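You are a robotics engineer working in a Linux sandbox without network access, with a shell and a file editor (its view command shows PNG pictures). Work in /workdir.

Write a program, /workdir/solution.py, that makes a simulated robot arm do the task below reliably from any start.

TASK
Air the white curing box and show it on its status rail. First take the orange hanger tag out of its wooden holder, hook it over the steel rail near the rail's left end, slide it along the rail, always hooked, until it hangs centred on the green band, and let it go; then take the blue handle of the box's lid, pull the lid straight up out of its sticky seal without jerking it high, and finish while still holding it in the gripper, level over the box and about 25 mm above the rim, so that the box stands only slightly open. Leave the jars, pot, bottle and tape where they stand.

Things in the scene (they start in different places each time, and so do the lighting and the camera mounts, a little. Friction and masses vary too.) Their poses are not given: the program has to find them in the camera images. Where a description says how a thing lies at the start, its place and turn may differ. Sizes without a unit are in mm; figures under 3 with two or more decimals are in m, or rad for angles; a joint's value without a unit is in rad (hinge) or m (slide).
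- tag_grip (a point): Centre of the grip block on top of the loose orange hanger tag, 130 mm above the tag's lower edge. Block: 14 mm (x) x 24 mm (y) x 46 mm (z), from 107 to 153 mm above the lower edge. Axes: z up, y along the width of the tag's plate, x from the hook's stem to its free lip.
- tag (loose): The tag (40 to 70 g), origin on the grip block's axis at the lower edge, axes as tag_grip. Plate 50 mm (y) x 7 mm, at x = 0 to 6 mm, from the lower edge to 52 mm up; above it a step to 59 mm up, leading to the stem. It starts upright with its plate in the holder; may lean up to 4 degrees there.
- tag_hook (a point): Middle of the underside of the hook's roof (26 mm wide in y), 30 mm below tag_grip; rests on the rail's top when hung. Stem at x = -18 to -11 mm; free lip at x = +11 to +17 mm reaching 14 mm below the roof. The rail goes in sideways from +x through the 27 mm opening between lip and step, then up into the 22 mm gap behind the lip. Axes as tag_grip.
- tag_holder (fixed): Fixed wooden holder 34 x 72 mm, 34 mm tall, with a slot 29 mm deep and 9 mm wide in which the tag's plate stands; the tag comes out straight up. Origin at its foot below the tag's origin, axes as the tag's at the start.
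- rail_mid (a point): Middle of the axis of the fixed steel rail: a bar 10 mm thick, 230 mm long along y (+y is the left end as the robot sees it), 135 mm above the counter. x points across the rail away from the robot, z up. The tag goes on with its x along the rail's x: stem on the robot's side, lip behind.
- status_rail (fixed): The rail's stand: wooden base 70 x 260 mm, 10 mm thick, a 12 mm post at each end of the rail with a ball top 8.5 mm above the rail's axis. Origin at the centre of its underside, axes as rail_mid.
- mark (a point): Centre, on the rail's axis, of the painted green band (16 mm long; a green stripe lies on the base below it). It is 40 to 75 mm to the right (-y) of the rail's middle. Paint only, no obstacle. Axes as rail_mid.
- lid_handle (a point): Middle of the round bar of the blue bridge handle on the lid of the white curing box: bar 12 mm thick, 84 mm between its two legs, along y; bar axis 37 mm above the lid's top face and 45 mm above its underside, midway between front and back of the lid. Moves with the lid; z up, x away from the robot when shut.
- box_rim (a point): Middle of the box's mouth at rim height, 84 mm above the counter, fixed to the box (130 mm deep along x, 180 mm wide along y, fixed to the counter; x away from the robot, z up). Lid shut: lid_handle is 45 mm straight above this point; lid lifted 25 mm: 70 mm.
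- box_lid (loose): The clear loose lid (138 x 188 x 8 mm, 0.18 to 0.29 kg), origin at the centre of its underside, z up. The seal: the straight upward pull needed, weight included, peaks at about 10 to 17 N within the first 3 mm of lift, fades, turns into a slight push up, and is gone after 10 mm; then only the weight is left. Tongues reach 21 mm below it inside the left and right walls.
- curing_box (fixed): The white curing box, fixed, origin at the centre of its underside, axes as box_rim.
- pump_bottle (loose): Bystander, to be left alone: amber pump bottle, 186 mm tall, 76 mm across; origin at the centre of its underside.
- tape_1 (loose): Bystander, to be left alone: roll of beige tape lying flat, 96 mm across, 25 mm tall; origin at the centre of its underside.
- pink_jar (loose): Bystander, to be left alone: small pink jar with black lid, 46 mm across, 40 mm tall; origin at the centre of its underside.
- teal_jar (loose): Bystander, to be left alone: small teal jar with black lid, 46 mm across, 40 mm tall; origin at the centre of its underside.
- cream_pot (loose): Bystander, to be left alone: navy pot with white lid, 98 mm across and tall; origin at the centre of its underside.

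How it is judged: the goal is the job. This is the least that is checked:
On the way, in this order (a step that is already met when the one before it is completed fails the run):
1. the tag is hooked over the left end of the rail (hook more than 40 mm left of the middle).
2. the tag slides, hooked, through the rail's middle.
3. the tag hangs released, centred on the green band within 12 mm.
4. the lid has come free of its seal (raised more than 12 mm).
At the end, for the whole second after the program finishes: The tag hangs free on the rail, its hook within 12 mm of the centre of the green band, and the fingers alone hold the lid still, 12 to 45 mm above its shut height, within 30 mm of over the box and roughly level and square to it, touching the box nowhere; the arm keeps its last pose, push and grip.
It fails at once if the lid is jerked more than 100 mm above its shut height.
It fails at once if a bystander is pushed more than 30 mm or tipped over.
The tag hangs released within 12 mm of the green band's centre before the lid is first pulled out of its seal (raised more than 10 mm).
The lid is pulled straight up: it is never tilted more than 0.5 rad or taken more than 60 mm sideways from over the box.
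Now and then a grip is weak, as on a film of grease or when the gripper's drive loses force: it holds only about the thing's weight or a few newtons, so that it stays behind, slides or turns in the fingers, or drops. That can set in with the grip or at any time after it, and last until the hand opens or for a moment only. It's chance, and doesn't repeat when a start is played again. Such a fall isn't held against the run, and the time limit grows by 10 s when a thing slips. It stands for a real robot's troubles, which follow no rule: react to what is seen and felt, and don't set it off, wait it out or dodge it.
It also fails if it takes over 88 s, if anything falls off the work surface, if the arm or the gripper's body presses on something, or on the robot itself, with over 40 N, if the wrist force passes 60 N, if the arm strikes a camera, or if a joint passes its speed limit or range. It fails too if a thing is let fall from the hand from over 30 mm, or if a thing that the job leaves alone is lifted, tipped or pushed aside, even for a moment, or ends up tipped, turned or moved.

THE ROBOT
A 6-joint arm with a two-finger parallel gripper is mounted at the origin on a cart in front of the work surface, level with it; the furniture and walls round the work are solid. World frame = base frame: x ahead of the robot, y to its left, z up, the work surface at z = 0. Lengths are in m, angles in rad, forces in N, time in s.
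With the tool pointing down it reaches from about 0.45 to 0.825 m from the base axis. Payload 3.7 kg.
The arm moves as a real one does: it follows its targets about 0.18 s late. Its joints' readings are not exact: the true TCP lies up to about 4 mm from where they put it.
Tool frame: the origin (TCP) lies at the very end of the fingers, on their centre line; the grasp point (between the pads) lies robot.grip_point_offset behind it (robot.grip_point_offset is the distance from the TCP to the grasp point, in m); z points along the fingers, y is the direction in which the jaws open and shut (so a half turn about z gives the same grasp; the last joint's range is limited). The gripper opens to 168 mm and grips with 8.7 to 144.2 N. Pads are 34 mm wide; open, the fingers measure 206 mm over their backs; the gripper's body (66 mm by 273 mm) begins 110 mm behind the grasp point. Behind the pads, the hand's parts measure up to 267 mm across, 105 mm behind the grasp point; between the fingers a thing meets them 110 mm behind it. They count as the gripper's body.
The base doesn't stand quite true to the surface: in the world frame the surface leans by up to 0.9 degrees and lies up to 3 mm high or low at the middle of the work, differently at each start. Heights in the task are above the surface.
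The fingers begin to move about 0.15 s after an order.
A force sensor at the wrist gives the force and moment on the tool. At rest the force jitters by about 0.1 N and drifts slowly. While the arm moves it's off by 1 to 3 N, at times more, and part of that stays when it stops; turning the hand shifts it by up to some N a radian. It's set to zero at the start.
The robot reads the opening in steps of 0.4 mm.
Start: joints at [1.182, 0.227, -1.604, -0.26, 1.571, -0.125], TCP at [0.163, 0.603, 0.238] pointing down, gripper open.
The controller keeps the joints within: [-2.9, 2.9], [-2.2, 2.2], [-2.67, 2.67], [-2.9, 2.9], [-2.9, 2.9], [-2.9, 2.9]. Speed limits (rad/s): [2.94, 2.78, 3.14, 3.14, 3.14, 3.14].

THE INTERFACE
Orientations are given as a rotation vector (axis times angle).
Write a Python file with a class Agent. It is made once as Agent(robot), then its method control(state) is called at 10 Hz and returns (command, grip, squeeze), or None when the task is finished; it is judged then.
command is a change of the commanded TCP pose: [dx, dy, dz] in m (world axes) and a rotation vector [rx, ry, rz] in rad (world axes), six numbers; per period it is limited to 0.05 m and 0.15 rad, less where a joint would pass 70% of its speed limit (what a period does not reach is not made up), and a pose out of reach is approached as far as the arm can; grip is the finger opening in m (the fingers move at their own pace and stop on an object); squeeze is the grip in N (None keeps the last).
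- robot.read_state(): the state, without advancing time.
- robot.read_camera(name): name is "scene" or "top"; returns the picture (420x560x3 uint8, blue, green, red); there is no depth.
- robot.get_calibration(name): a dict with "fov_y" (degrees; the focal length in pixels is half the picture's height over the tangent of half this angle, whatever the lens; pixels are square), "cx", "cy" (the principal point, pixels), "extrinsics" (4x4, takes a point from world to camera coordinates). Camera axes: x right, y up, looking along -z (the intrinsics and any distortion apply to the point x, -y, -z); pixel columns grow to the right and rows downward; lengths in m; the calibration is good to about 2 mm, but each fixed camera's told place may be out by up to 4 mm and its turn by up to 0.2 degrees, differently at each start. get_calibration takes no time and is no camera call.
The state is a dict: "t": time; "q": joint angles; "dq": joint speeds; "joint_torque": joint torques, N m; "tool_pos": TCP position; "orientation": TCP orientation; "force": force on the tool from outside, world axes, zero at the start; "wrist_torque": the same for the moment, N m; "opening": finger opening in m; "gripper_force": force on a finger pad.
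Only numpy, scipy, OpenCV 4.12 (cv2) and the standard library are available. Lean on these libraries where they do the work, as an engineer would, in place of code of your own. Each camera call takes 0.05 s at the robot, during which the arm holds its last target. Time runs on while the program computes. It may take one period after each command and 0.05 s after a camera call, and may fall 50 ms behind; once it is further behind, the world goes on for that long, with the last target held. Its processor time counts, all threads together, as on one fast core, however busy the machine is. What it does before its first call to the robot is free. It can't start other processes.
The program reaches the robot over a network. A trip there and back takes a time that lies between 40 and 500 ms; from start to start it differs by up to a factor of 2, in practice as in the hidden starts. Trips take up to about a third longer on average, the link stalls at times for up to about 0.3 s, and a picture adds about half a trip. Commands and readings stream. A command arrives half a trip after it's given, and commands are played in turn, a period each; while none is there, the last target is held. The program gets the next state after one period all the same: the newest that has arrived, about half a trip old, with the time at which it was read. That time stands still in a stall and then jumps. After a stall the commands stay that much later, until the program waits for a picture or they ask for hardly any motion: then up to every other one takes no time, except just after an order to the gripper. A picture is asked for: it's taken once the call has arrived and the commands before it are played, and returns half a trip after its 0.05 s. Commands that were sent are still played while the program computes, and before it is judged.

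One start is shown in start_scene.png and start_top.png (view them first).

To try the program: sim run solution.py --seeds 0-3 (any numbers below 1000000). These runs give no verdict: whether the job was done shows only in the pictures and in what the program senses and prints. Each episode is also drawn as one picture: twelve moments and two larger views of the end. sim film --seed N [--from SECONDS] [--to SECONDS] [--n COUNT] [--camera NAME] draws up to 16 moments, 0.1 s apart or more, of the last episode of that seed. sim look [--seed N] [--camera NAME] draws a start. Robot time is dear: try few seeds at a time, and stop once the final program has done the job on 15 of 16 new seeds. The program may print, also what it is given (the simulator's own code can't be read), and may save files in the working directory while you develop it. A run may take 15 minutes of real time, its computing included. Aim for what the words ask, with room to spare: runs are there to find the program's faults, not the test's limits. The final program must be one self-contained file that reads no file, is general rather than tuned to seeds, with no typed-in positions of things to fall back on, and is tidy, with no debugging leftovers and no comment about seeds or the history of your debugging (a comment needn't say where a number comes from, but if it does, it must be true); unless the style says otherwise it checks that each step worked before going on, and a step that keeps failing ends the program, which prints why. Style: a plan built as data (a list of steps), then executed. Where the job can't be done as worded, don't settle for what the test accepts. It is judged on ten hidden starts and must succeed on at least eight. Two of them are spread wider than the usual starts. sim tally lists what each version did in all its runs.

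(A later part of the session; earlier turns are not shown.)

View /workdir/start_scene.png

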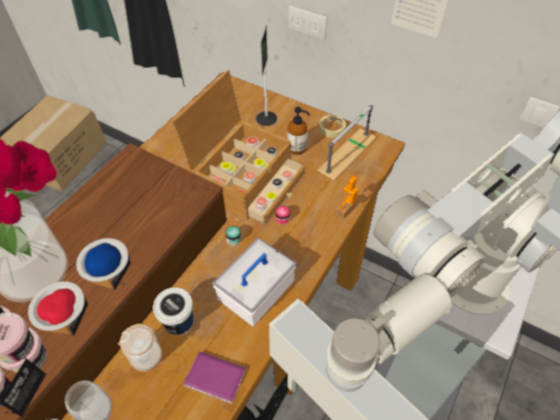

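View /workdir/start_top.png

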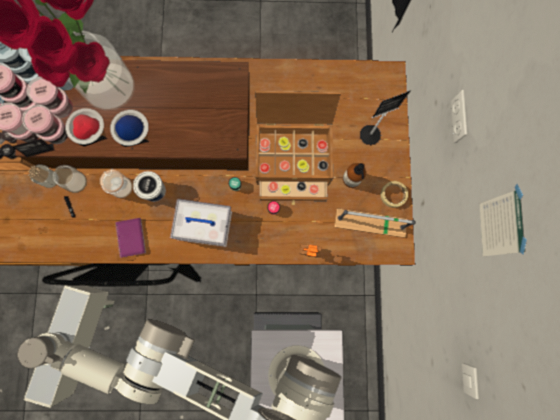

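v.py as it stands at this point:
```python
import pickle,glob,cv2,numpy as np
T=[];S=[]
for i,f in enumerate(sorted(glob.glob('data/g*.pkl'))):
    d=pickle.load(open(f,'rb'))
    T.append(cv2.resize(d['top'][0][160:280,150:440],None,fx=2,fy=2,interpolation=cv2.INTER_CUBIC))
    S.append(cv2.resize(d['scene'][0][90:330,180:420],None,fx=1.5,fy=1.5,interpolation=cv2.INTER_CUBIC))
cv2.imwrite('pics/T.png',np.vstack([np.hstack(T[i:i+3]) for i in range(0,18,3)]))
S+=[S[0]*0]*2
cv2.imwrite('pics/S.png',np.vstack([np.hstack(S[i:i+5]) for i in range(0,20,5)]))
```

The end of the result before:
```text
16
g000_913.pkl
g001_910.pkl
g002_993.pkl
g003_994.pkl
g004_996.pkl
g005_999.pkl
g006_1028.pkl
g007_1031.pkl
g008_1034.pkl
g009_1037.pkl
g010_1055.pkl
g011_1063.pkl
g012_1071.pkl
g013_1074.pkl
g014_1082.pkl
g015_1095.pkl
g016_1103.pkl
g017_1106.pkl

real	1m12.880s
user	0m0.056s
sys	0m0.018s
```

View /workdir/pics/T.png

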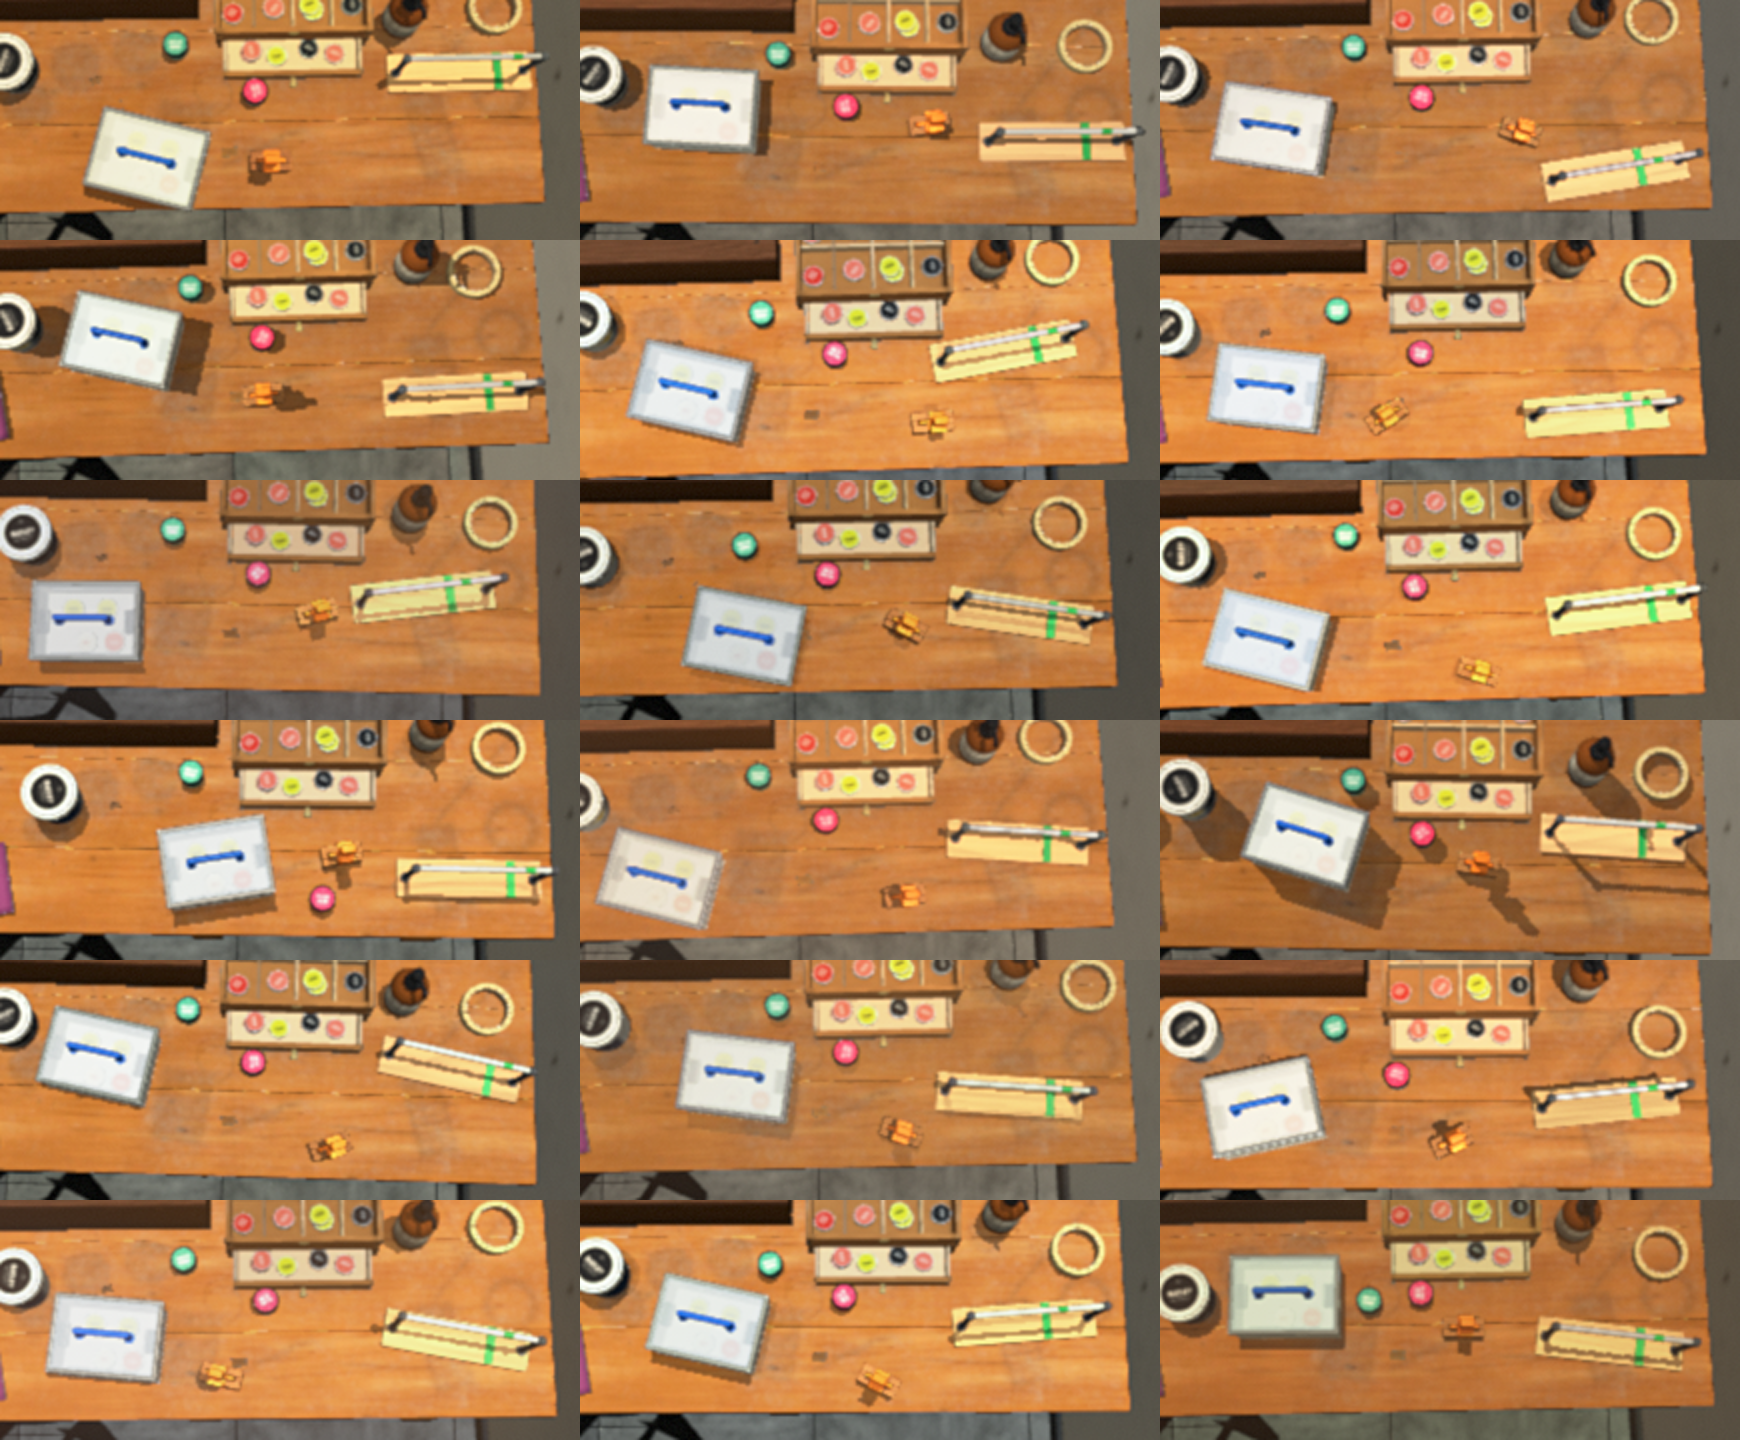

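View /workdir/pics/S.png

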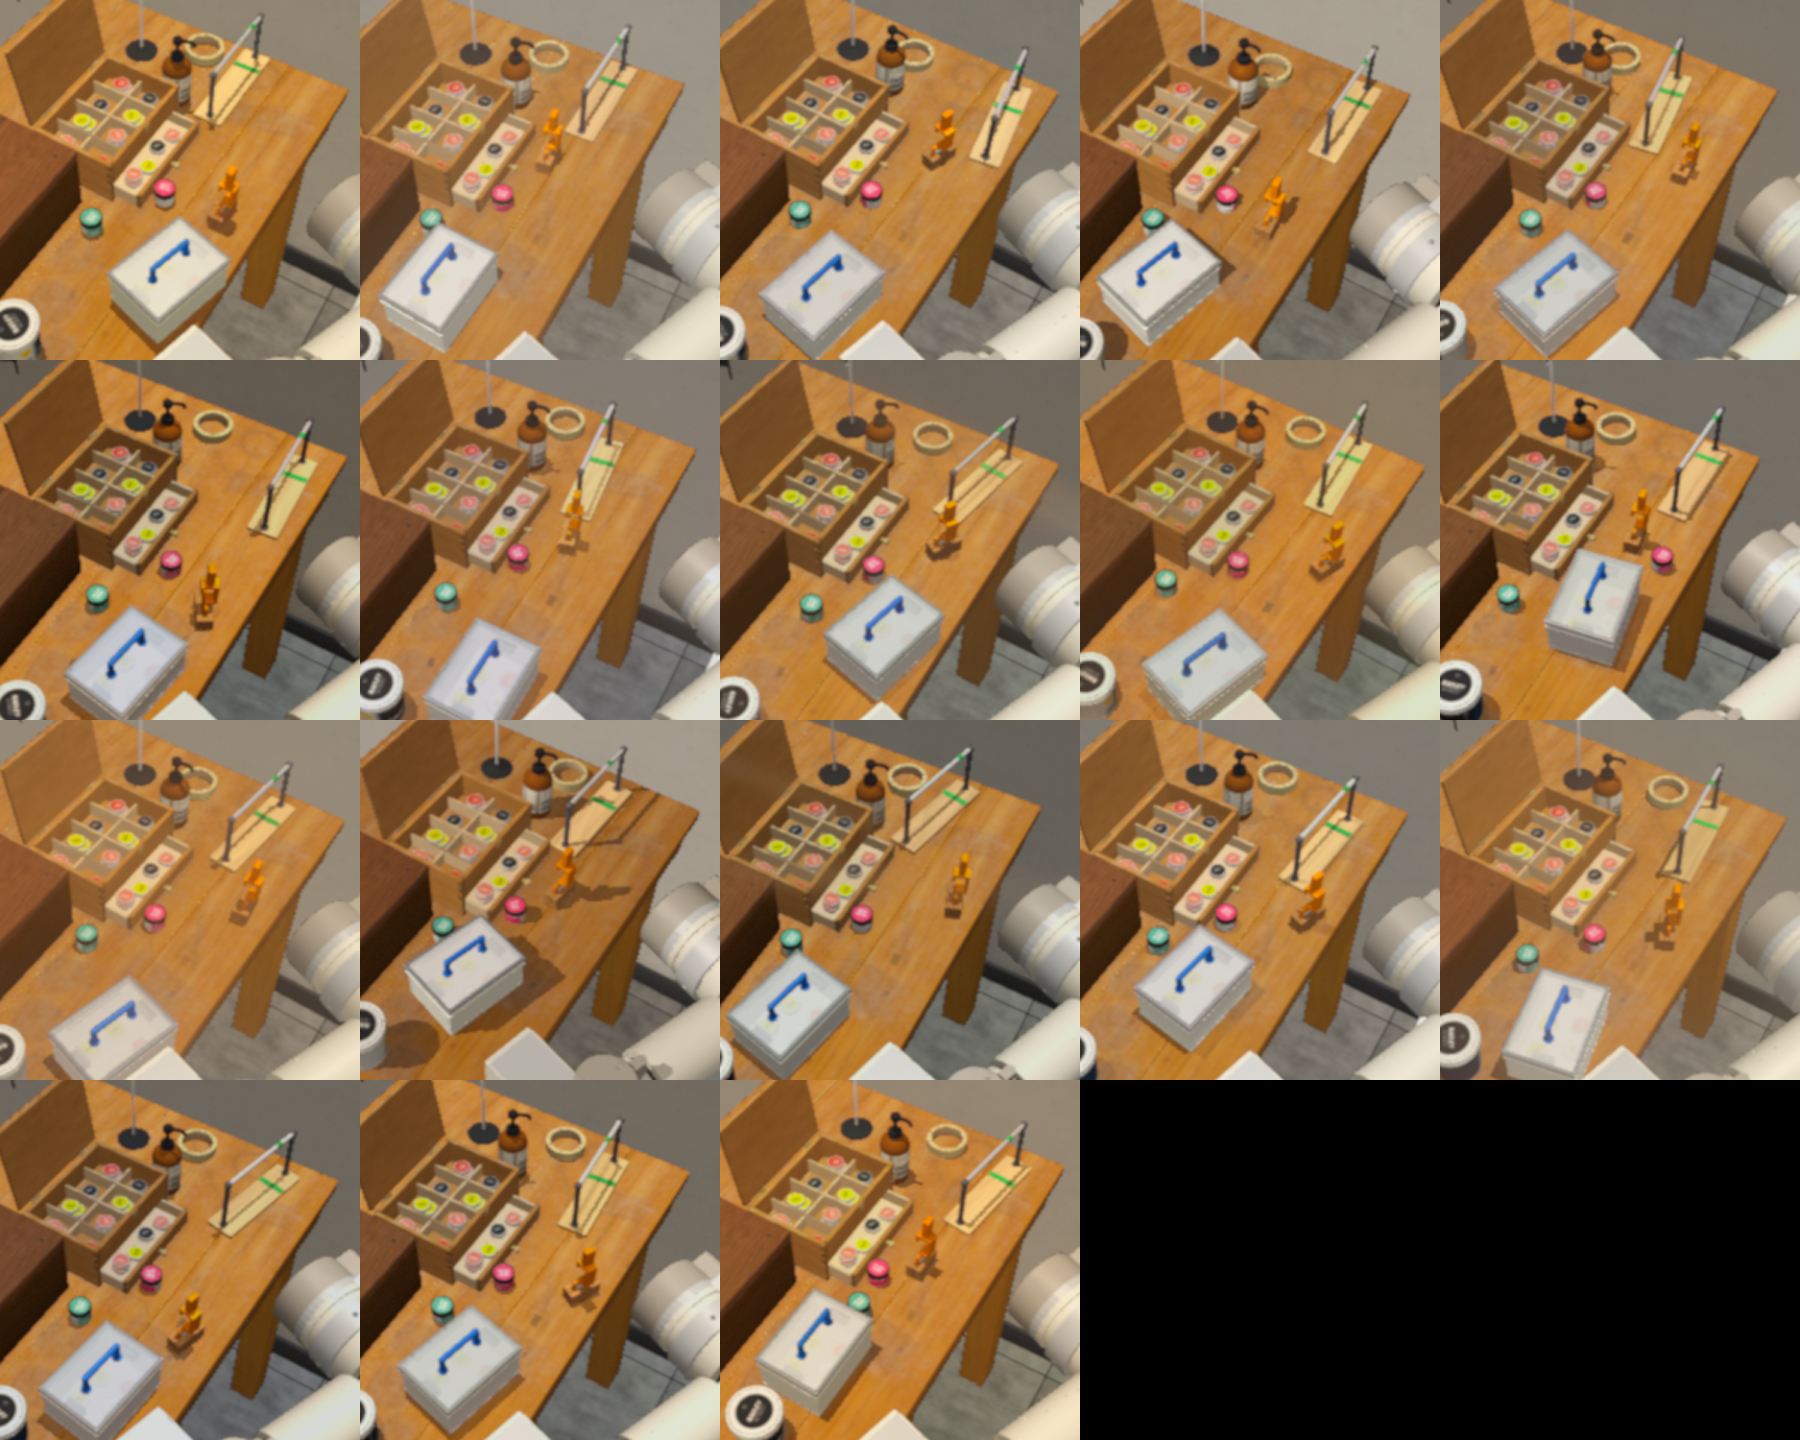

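```bash
cd /workdir; cat > v.py <<'E'
import pickle,glob,cv2,numpy as np
def proj(c,p):
    q=c['extrinsics']@np.r_[p,1]; f=210/np.tan(np.radians(c['fov_y'])/2)
    return np.array([c['cx']+f*q[0]/-q[2],c['cy']-f*q[1]/-q[2]])
def back(c,uv,z):
    T=np.linalg.inv(c['extrinsics']); f=210/np.tan(np.radians(c['fov_y'])/2)
    d=T[:3,:3]@[(uv[0]-c['cx'])/f,-(uv[1]-c['cy'])/f,-1]; return T[:3,3]+d*(z-T[2,3])/d[2]
tp=[(268,162),(930-580,122),(1522-1160,130),(262,396-240),(932-580,422-240),(1387-1160,414-240),(318,612-480),(905-580,625-480),(1478-1160,671-480),(342,855-720),(905-580,896-720),(1478-1160,862-720),(330,1146-960),(902-580,1132-960),(1450-1160,1140-960),(218,1376-1200),(877-580,1382-1200),(1465-1160,1326-1200)]
R=[]
for i,f in enumerate(sorted(glob.glob('data/g*.pkl'))):
    d=pickle.load(open(f,'rb'))
    uv=np.array(tp[i])/2+[150,160]; p=back(d['cal_top'],uv,.08); print(p.round(3))
    row=[]
    for n in('top','scene'):
        u,v=proj(d['cal_'+n],p).astype(int); c=d[n][0][v-25:v+25,u-20:u+20]
        b,g,r=np.moveaxis(c.astype(float),2,0)
        s=cv2.cvtColor(np.clip((1-b/r-.4)*425,0,255).astype('u1'),cv2.COLOR_GRAY2BGR)
        row+=[cv2.resize(x,None,fx=5,fy=5,interpolation=cv2.INTER_CUBIC) for x in(c,s)]
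    R.append(np.hstack(row))
cv2.imwrite('pics/T.png',np.vstack([np.hstack(R[i:i+2]) for i in range(0,18,2)]))
E
python3 v.py
```

View /workdir/pics/T.png

```text
[0.451 0.067 0.08 ]
[ 0.55  -0.059  0.08 ]
[ 0.513 -0.09   0.08 ]
[0.473 0.084 0.08 ]
[ 0.448 -0.077  0.08 ]
[0.45 0.14 0.08]
[ 0.513 -0.028  0.08 ]
[ 0.487 -0.048  0.08 ]
[ 0.421 -0.019  0.08 ]
[ 0.52  -0.043  0.08 ]
[ 0.438 -0.045  0.08 ]
[ 0.518 -0.013  0.08 ]
[ 0.43  -0.047  0.08 ]
[ 0.436 -0.013  0.08 ]
[0.451 0.038 0.08 ]
[0.444 0.163 0.08 ]
[0.424 0.023 0.08 ]
[0.514 0.011 0.08 ]
```

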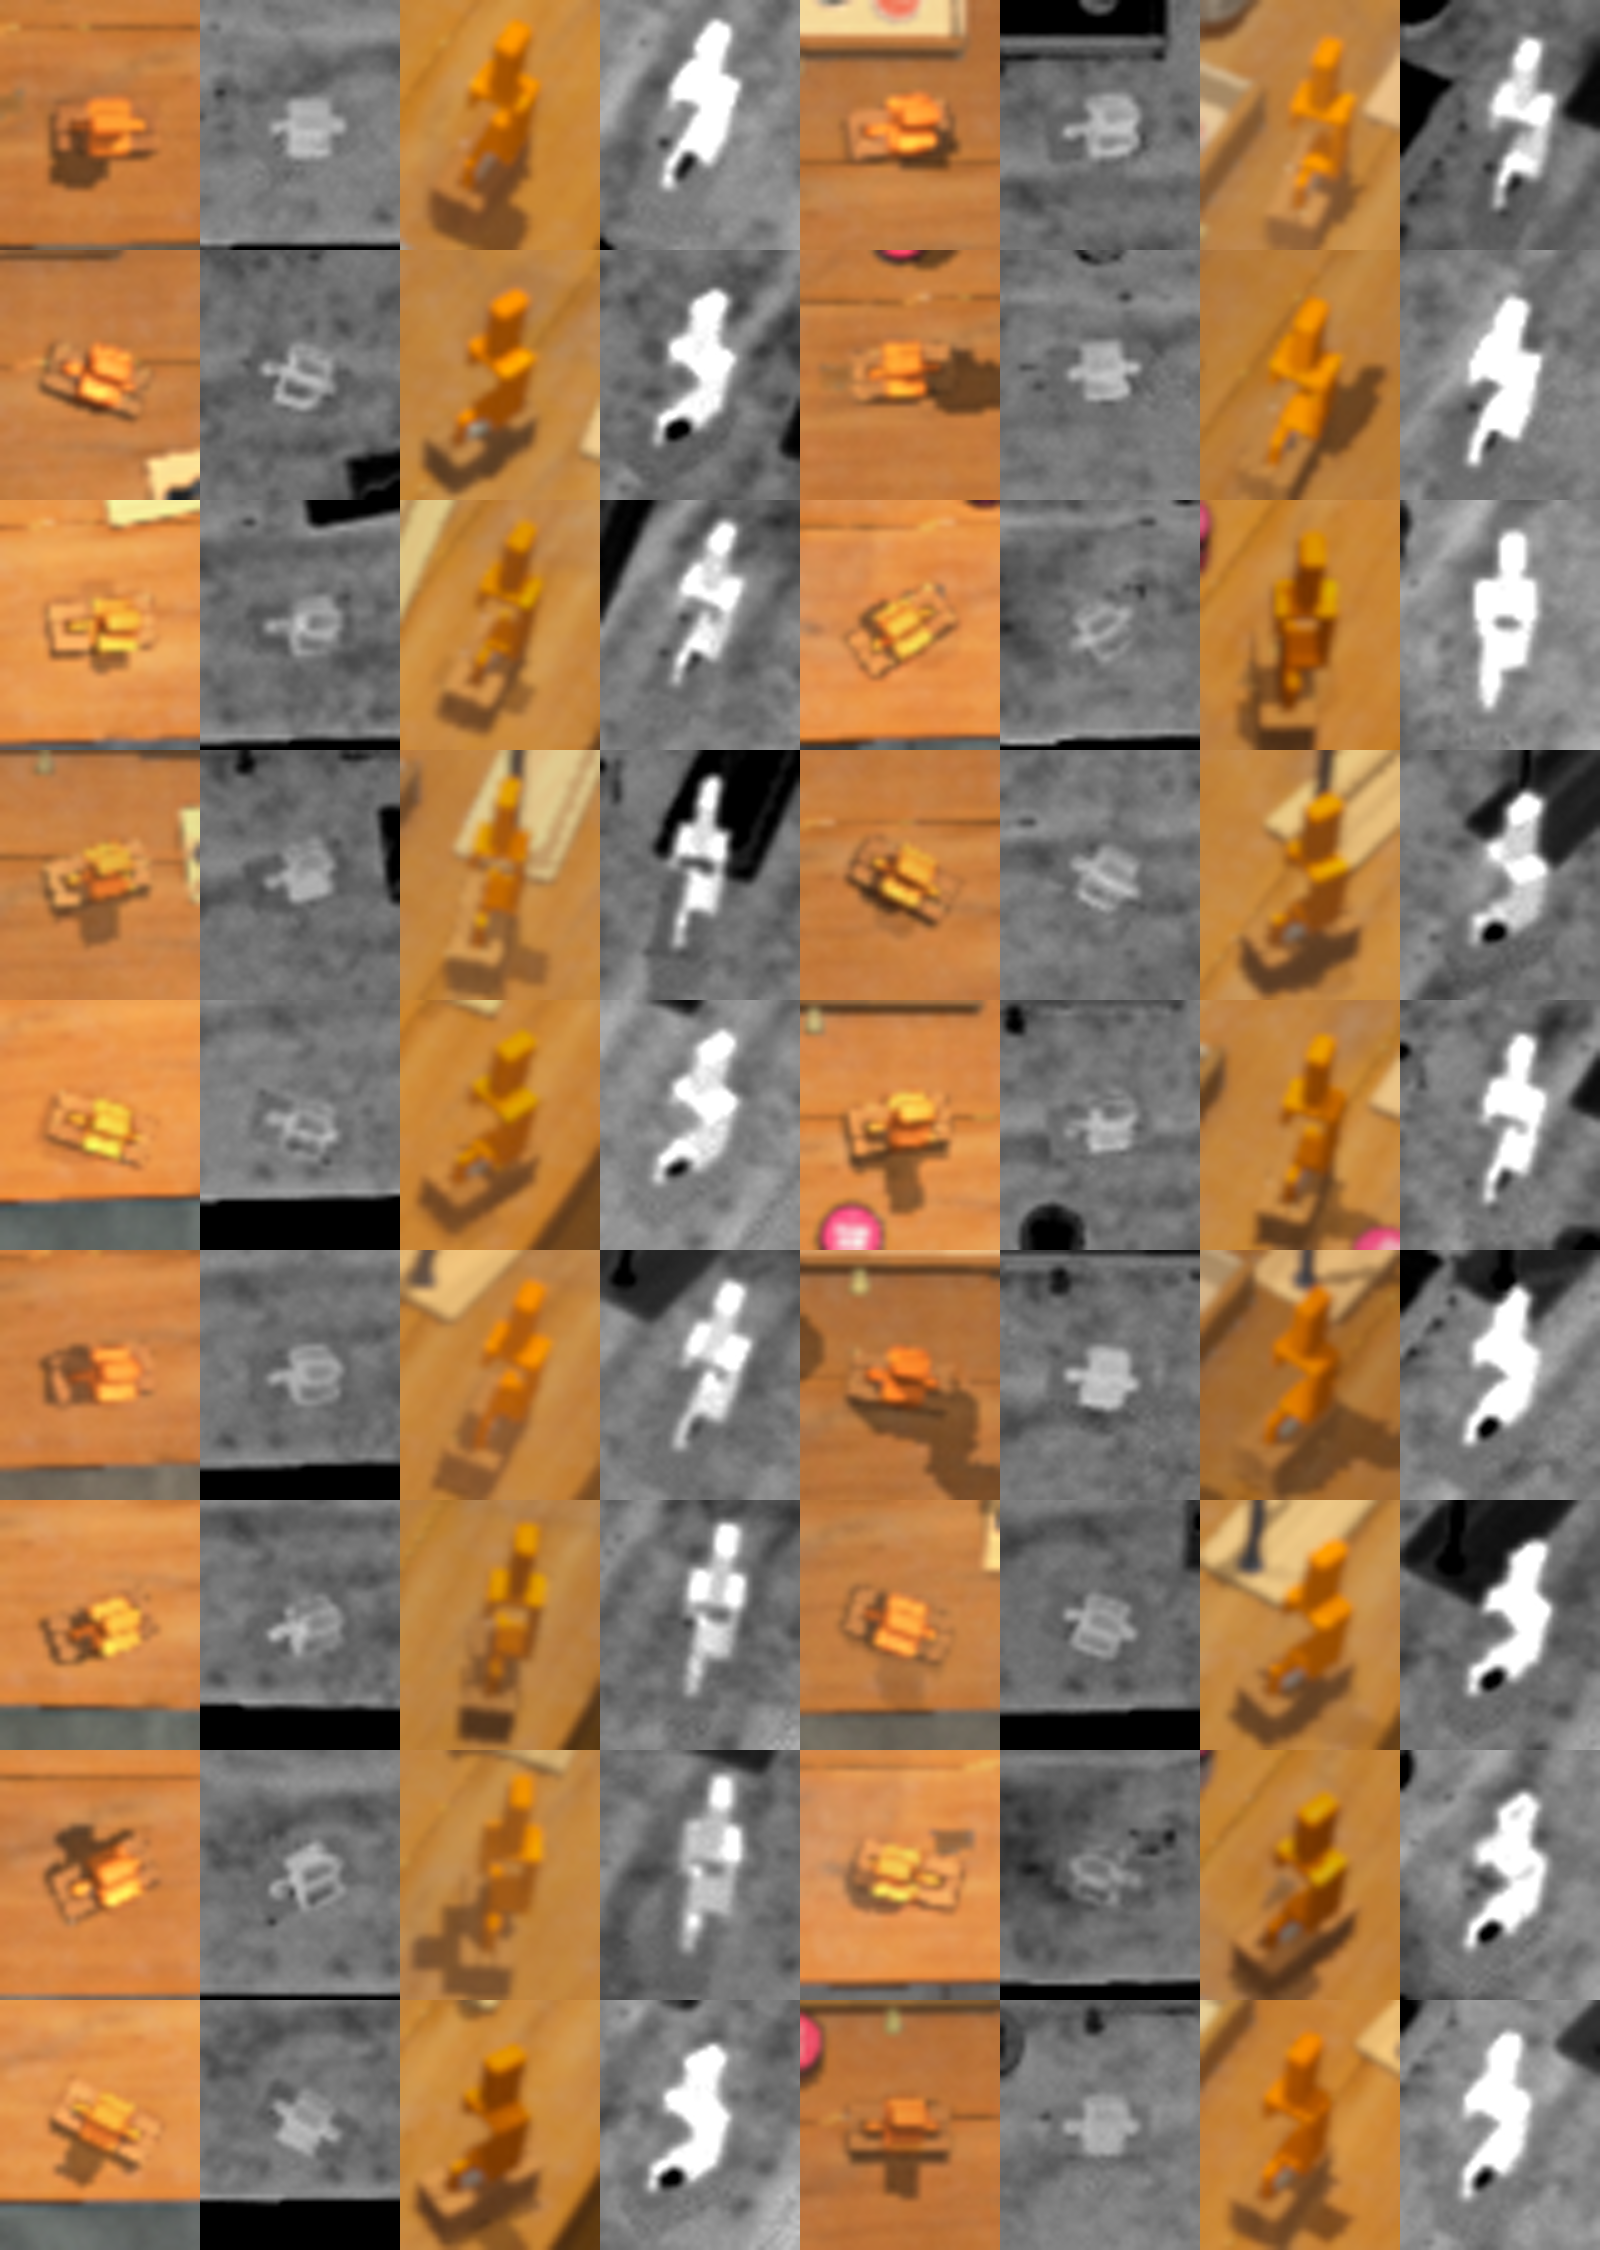

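```bash
cd /workdir; cat > vis.py <<'E'
import cv2
import numpy as np
from scipy.optimize import least_squares
from scipy.spatial.transform import Rotation

cv2.setNumThreads(1)

MM = 1e-3
UP = np.array([0.0, 0.0, 1.0])


class StepFailed(Exception):
    """A step did not have the effect it should have."""


# ---------------------------------------------------------------- geometry

def pose(position=(0, 0, 0), yaw=0.0, pitch=0.0, roll=0.0):
    """4x4 transform from a position and z-y-x angles."""
    matrix = np.eye(4)
    matrix[:3, :3] = Rotation.from_euler("ZYX", [yaw, pitch, roll]).as_matrix()
    matrix[:3, 3] = position
    return matrix


def apply(matrix, points):
    return np.asarray(points) @ matrix[:3, :3].T + matrix[:3, 3]


def yaw_of(matrix):
    """Heading of a frame, taken from its y axis."""
    return np.arctan2(-matrix[0, 1], matrix[1, 1])


def box(x, y, z):
    """Corners of a box given by its three ranges in mm."""
    return np.array([(a, b, c) for a in x for b in y for c in z]) * MM


def rod(start, end, radius):
    """Points on the two rims of a cylinder, given in mm."""
    start, end = np.array(start, float), np.array(end, float)
    across = np.linalg.svd([end - start])[2][1:]
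    angles = np.arange(12) * np.pi / 6
    ring = radius * np.c_[np.cos(angles), np.sin(angles)] @ across
    return np.vstack([start + ring, end + ring]) * MM


def ball(centre, radius):
    """Points on a sphere, given in mm."""
    return (np.array(centre) + radius * Rotation.create_group("I").apply([0.2, 0.4, 0.894])) * MM


# Models are lists of (colour class, points of a convex part), drawn in order.
def shaded(name, x, y, z):
    """A box whose top may look different from its sides."""
    return [(name, box(x, y, z)), (name + " top", box(x, y, z[1:]))]


TAG_PLATE = ((-0.5, 6.5), (-25, 25), (0, 52))
TAG_HOOK = [((-18, 6), (-13, 13), (52, 59)), ((-18, -11), (-13, 13), (59, 100)),
            ((11, 17), (-13, 13), (86, 100)), ((-18, 17), (-13, 13), (100, 107))]
TAG_BLOCK = ((-7, 7), (-12, 12), (107, 153))
HOLDER = shaded("holder", (-14, 20), (-36, 36), (-5, 29))
HANDLE = ([("foot", rod((0, y, -37), (0, y, -33), 9)) for y in (-42, 42)]
          + [("leg", rod((0, y, -33), (0, y, 0), 6)) for y in (-42, 42)]
          + [("bar", ball((0, y, 0), 6)) for y in (-42, 42)]
          + [("bar", rod((0, -42, 0), (0, 42, 0), 6))])
RAIL_ENDS = [ball((0, y, 0), 8.5) for y in (-115, 115)]


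def tag_model(lowest=0):
    """The tag from `lowest` mm above its lower edge upwards."""
    plate = TAG_PLATE[:2] + ((lowest, 52),)
    return [part for ranges in [plate, *TAG_HOOK, TAG_BLOCK] for part in shaded("tag", *ranges)]


def stand_model(mark):
    """The rail's stand, origin at the rail's middle, its band `mark` metres along y."""
    band = (mark / MM - 8, mark / MM + 8)
    return ([("base", box((-35, 35), (-130, 130), (-135, -125))),
             ("stripe", box((-35, 35), band, (-125,)))]
            + [("post", rod((0, y, -125), (0, y, 0), 6)) for y in (-115, 115)]
            + [("ball", RAIL_ENDS[0]),
               ("rail", rod((0, -108, 0), (0, 108, 0), 5)),
               ("band", rod((0, band[0], 0), (0, band[1], 0), 5)),
               ("rail", rod((0, band[1], 0), (0, 108, 0), 5)),
               ("ball", RAIL_ENDS[1])])


def placed(model, matrix):
    return [(name, apply(matrix, points)) for name, points in model]


# ---------------------------------------------------------------- vision

class View:
    """One picture with its camera model."""

    def __init__(self, image, calibration):
        self.image = image
        self.to_camera = np.diag([1.0, -1, -1, 1]) @ np.array(calibration["extrinsics"])
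        self.to_world = np.linalg.inv(self.to_camera)
        self.eye = self.to_world[:3, 3]
        self.focal = image.shape[0] / 2 / np.tan(np.radians(calibration["fov_y"]) / 2)
        self.centre = np.array([calibration["cx"], calibration["cy"]])

    def project(self, points):
        local = apply(self.to_camera, points)
        return self.centre + self.focal * local[..., :2] / local[..., 2:]

    def at_height(self, pixels, z):
        """World points at height z that show at the given pixels."""
        flat = (np.asarray(pixels, float) - self.centre) / self.focal
        rays = np.insert(flat, 2, 1.0, axis=-1) @ self.to_world[:3, :3].T
        return self.eye + rays * (z - self.eye[2]) / rays[..., 2:]

    def blobs(self, mask, z, min_pixels):
        """(centre, yaw of the long axis, length, width) of each blob, taken as lying at height z."""
        count, labels, stats, _ = cv2.connectedComponentsWithStats(mask.astype(np.uint8))
        for label in range(1, count):
            if stats[label, cv2.CC_STAT_AREA] >= min_pixels:
                points = self.at_height(np.argwhere(labels == label)[:, ::-1], z)
                spread, axes = np.linalg.eigh(np.cov(points[:, :2].T))
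                width, length = np.sqrt(12 * np.abs(spread))
                yield points.mean(0), np.arctan2(axes[1, 1], axes[0, 1]), length, width


class Patch:
    """The part of a view around a model, to be compared with drawings of that model."""

    FINE = 5      # drawing resolution per pixel
    BLUR = 0.6    # the cameras' softness, pixels

    def __init__(self, view, model, margin=7):
        self.view = view
        pixels = view.project(np.vstack([points for _, points in model]))
        limit = np.array(view.image.shape[1::-1])
        self.low = np.clip(pixels.min(0).astype(int) - margin, 0, limit - 2)
        high = np.clip(pixels.max(0).astype(int) + margin + 1, self.low + 2, limit)
        self.window = np.s_[self.low[1]:high[1], self.low[0]:high[0]]
        self.size = high - self.low

    def draw(self, model, classes):
        """Share of each pixel covered by each of the colour classes; other classes only hide."""
        labels = np.zeros(self.size[::-1] * self.FINE, np.uint8)
        for name, points in model:
            fine = (self.view.project(points) - self.low + 0.5) * self.FINE - 0.5
            hull = cv2.convexHull(np.round(fine * 16).astype(np.int32))
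            label = classes.index(name) + 1 if name in classes else 0
            cv2.fillConvexPoly(labels, hull, label, shift=4)
        layers = [cv2.resize(cv2.compare(labels, k + 1, cv2.CMP_EQ), tuple(self.size),
                             interpolation=cv2.INTER_AREA) for k in range(len(classes))]
        cover = cv2.GaussianBlur(np.dstack(layers).astype(np.float32) / 255, (5, 5), self.BLUR)
        return cover.reshape(*self.size[::-1], -1)


class ColourPatch(Patch):
    """Compares in colour; each class takes the colour that suits the picture best."""

    # Brightness counts less than hue, so that shadows matter little.
    MIX = np.array([[0.2, 0.2, 0.2], [0.7, 0, -0.7], [-0.4, 0.8, -0.4]], np.float32).T

    def __init__(self, view, model):
        super().__init__(view, model)
        self.classes = sorted({name for name, _ in model})
        image = np.ascontiguousarray(view.image[self.window])
        shape = (self.draw(model, self.classes).sum(2) > 0.1).astype(np.uint8)
        hole = cv2.dilate(shape, np.ones((3, 3), np.uint8))
        self.near = cv2.dilate(shape, np.ones((7, 7), np.uint8)) > 0
        self.seen = image[self.near].astype(np.float32)
        self.behind = cv2.inpaint(image, hole, 3, cv2.INPAINT_TELEA)[self.near].astype(np.float32)

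    def residual(self, model):
        cover = self.draw(model, self.classes)[self.near]
        own = self.seen - (1 - cover.sum(1, keepdims=True)) * self.behind
        colours = np.linalg.solve(cover.T @ cover + 1e-3 * np.eye(len(self.classes)), cover.T @ own)
        return ((own - cover @ colours) @ self.MIX).ravel() / 12


def orangeness(image):
    """0 on wood and anything paler, 1 on the tag's pure orange, in light and in shade."""
    blue, green, red = np.moveaxis(image.astype(np.float32) + 1, 2, 0)
    purity = 1 - blue / red
    warm = (green > 0.35 * red) & (green < 0.88 * red) & (red > 70)
    wood = np.median(purity[warm & (purity > 0.55)])
    tag = np.sort(purity[warm])[-60]
    return np.clip((purity - wood - 0.2 * (tag - wood)) / (0.6 * (tag - wood)), 0, 1) * warm


def solve(residual, start, steps, iterations=12):
    """Robust least squares; `steps` are the parameter changes that show as about half a pixel."""
    start, steps = np.array(start, float), np.array(steps, float)

    def scaled(u):
        return residual(start + u * steps)

    def jacobian(u):
        return np.column_stack([scaled(u + e / 2) - scaled(u - e / 2) for e in np.eye(len(u))])

    result = least_squares(scaled, np.zeros(len(start)), jacobian, loss="soft_l1", x_scale=3.0,
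                           max_nfev=iterations, ftol=2e-3, xtol=1e-2)
    return start + result.x * steps, result.cost


def fit_colour(view, build, start, steps, rounds=2):
    """Fit the parameters of the model build(parameters) to a view."""
    for _ in range(rounds):
        patch = ColourPatch(view, build(start))
        start, cost = solve(lambda p: patch.residual(build(p)), start, steps)
    return start, cost / len(patch.seen)


def channels(view):
    return np.moveaxis(view.image.astype(np.float32), 2, 0)


RAIL_Z, HANDLE_Z, TAG_Z = 0.135, 0.129, 0.005


def stand_at(p):
    return placed(stand_model(p[3]), pose((p[0], p[1], RAIL_Z), p[2]))


def find_rail(top, scene):
    blue, green, red = channels(top)
    stripes = [b for b in top.blobs((green > red + 20) & (green > blue + 35), 0.01, 12)
               if 0.025 < b[2] < 0.11 and b[3] < 0.03]
    guesses = []
    for centre, yaw, _, _ in stripes:
        yaw = np.arctan(np.tan(yaw))
        middle = apply(pose(centre, yaw), (0, 0.058, 0))
        guesses.append(fit_colour(top, stand_at, (*middle[:2], yaw, -0.058), (.002, .002, .015, .002), 3))
    print(len(stripes),[round(g[1],2) for g in guesses],end=' ')
    p, _ = min(guesses, key=lambda g: g[1])
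    q, c = fit_colour(scene, stand_at, p, (.002, .002, .015, .002), 3)
    return p, q
E
cat > t1.py <<'E'
from vis import *
import pickle,glob,time
np.set_printoptions(precision=1,suppress=True,linewidth=200)
def overlay(view,model,k=6,mg=8):
    P=Patch(view,model,mg); im=cv2.resize(view.image[P.window],None,fx=k,fy=k,interpolation=cv2.INTER_CUBIC)
    for n,p in model:
        cv2.polylines(im,[cv2.convexHull(np.round(((view.project(p)-P.low+.5)*k-.5)*16).astype(np.int32))],True,(255,0,255),1,cv2.LINE_AA,4)
    return im
def sheet(ims,cols,fn):
    h=max(i.shape[0] for i in ims);w=max(i.shape[1] for i in ims)
    o=np.zeros((h*((len(ims)+cols-1)//cols),w*cols,3),'u1')
    for k,i in enumerate(ims): o[k//cols*h:k//cols*h+i.shape[0],k%cols*w:k%cols*w+i.shape[1]]=i
    cv2.imwrite(fn,o)
def starts():
    for f in sorted(glob.glob('data/g*.pkl')):
        d=pickle.load(open(f,'rb')); yield View(d['top'][0],d['cal_top']),View(d['scene'][0],d['cal_scene'])
if __name__=='__main__':
    ims=[]
    for top,sc in starts():
        t=time.process_time(); p,q=find_rail(top,sc); u=[1e3,1e3,57.3,1e3]
        print(p*u,(q-p)*u,round(time.process_time()-t,2))
        ims+=[overlay(top,stand_at(p)),overlay(sc,stand_at(q))]
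    sheet(ims[:12],3,'pics/T.png')
E
OMP_NUM_THREADS=1 python3 t1.py
```

View /workdir/pics/T.png

```text
4 [np.float64(1.02), np.float64(1.33), np.float64(1.73), np.float64(0.74)] [ 615.6 -282.6    0.1  -68.2] [4.9 0.9 0.1 0.2] 4.41
5 [np.float64(0.66), np.float64(0.76), np.float64(1.25), np.float64(1.66), np.float64(0.58)] [ 528.5 -282.5    0.6  -59.8] [-9.6  2.1 -0.2  2.4] 5.08
5 [np.float64(0.93), np.float64(0.77), np.float64(1.31), np.float64(1.65), np.float64(1.45)] [1363.  1079.6   40.1  -50. ] [0. 0. 0. 0.] 4.69
3 [np.float64(1.0), np.float64(1.72), np.float64(0.58)] [ 474.5 -263.2    1.4  -59.9] [-5.  11.2  0.1  3.6] 3.39
4 [np.float64(1.0), np.float64(1.46), np.float64(1.91), np.float64(0.56)] [ 580.9 -216.8    9.1  -60.6] [ 8.7 -6.2  0.1  0.6] 3.56
4 [np.float64(0.88), np.float64(1.39), np.float64(1.79), np.float64(0.38)] [ 453.7 -231.1    3.2  -60.1] [6.5 0.3 0.3 1.3] 3.68
4 [np.float64(0.66), np.float64(1.19), np.float64(1.59), np.float64(0.4)] [ 557.5 -220.7    7.8  -50.4] [ 4.5 -2.6 -0.3  2.2] 4.31
4 [np.float64(1.08), np.float64(1.23), np.float64(1.64), np.float64(0.53)] [ 511.6 -258.4   -9.2  -56.9] [-7.4  2.2 -0.4  3.1] 4.68
4 [np.float64(0.42), np.float64(0.96), np.float64(1.86), np.float64(0.55)] [1453.  1250.8    5.4 -125.4] [0. 0. 0. 0.] 3.43
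4 [np.float64(0.74), np.float64(0.89), np.float64(1.79), np.float64(0.62)] [ 491.8 -276.3   -0.5  -75.1] [-5.9  0.2  0.1  2.9] 6.15
5 [np.float64(0.42), np.float64(0.86), np.float64(1.29), np.float64(1.7), np.float64(0.57)] [1460.5 1193.5    3.9  -65.6] [0. 0. 0. 0.] 4.78
6 [np.float64(0.73), np.float64(0.83), np.float64(1.15), np.float64(1.6), np.float64(1.12), np.float64(0.56)] [ 579.4 -259.2   -3.   -52.5] [ 2.5  0.4 -0.  -0.5] 5.11
4 [np.float64(0.9), np.float64(1.39), np.float64(1.81), np.float64(0.56)] [ 585.  -271.5  -11.5  -71.9] [ 2.3 -9.6  0.2 -0. ] 4.99
3 [np.float64(0.77), np.float64(1.01), np.float64(0.42)] [ 504.7 -207.6   -5.   -73.4] [-3.2 -3.1 -0.3  2.5] 3.46
5 [np.float64(1.0), np.float64(1.02), np.float64(1.3), np.float64(1.73), np.float64(0.62)] [ 527.7 -240.7    6.   -53.3] [ 4.   0.8 -0.2 -1.7] 5.17
5 [np.float64(0.81), np.float64(0.96), np.float64(1.1), np.float64(1.48), np.float64(0.52)] [ 514.7 -253.4  -10.9  -59.9] [-5.1  4.5 -0.1  1.6] 5.25
5 [np.float64(0.82), np.float64(0.93), np.float64(1.46), np.float64(1.9), np.float64(0.56)] [ 540.6 -248.4    4.2  -40.9] [ 2.1  7.9 -0.2  0.3] 5.34
4 [np.float64(0.85), np.float64(1.07), np.float64(1.41), np.float64(0.52)] [ 488.7 -246.3   -7.6  -53.3] [ 7.4  2.2 -0.   0.4] 4.23
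/workdir/vis.py:211: RuntimeWarning: invalid value encountered in scalar divide
  return start, cost / len(patch.seen)
```

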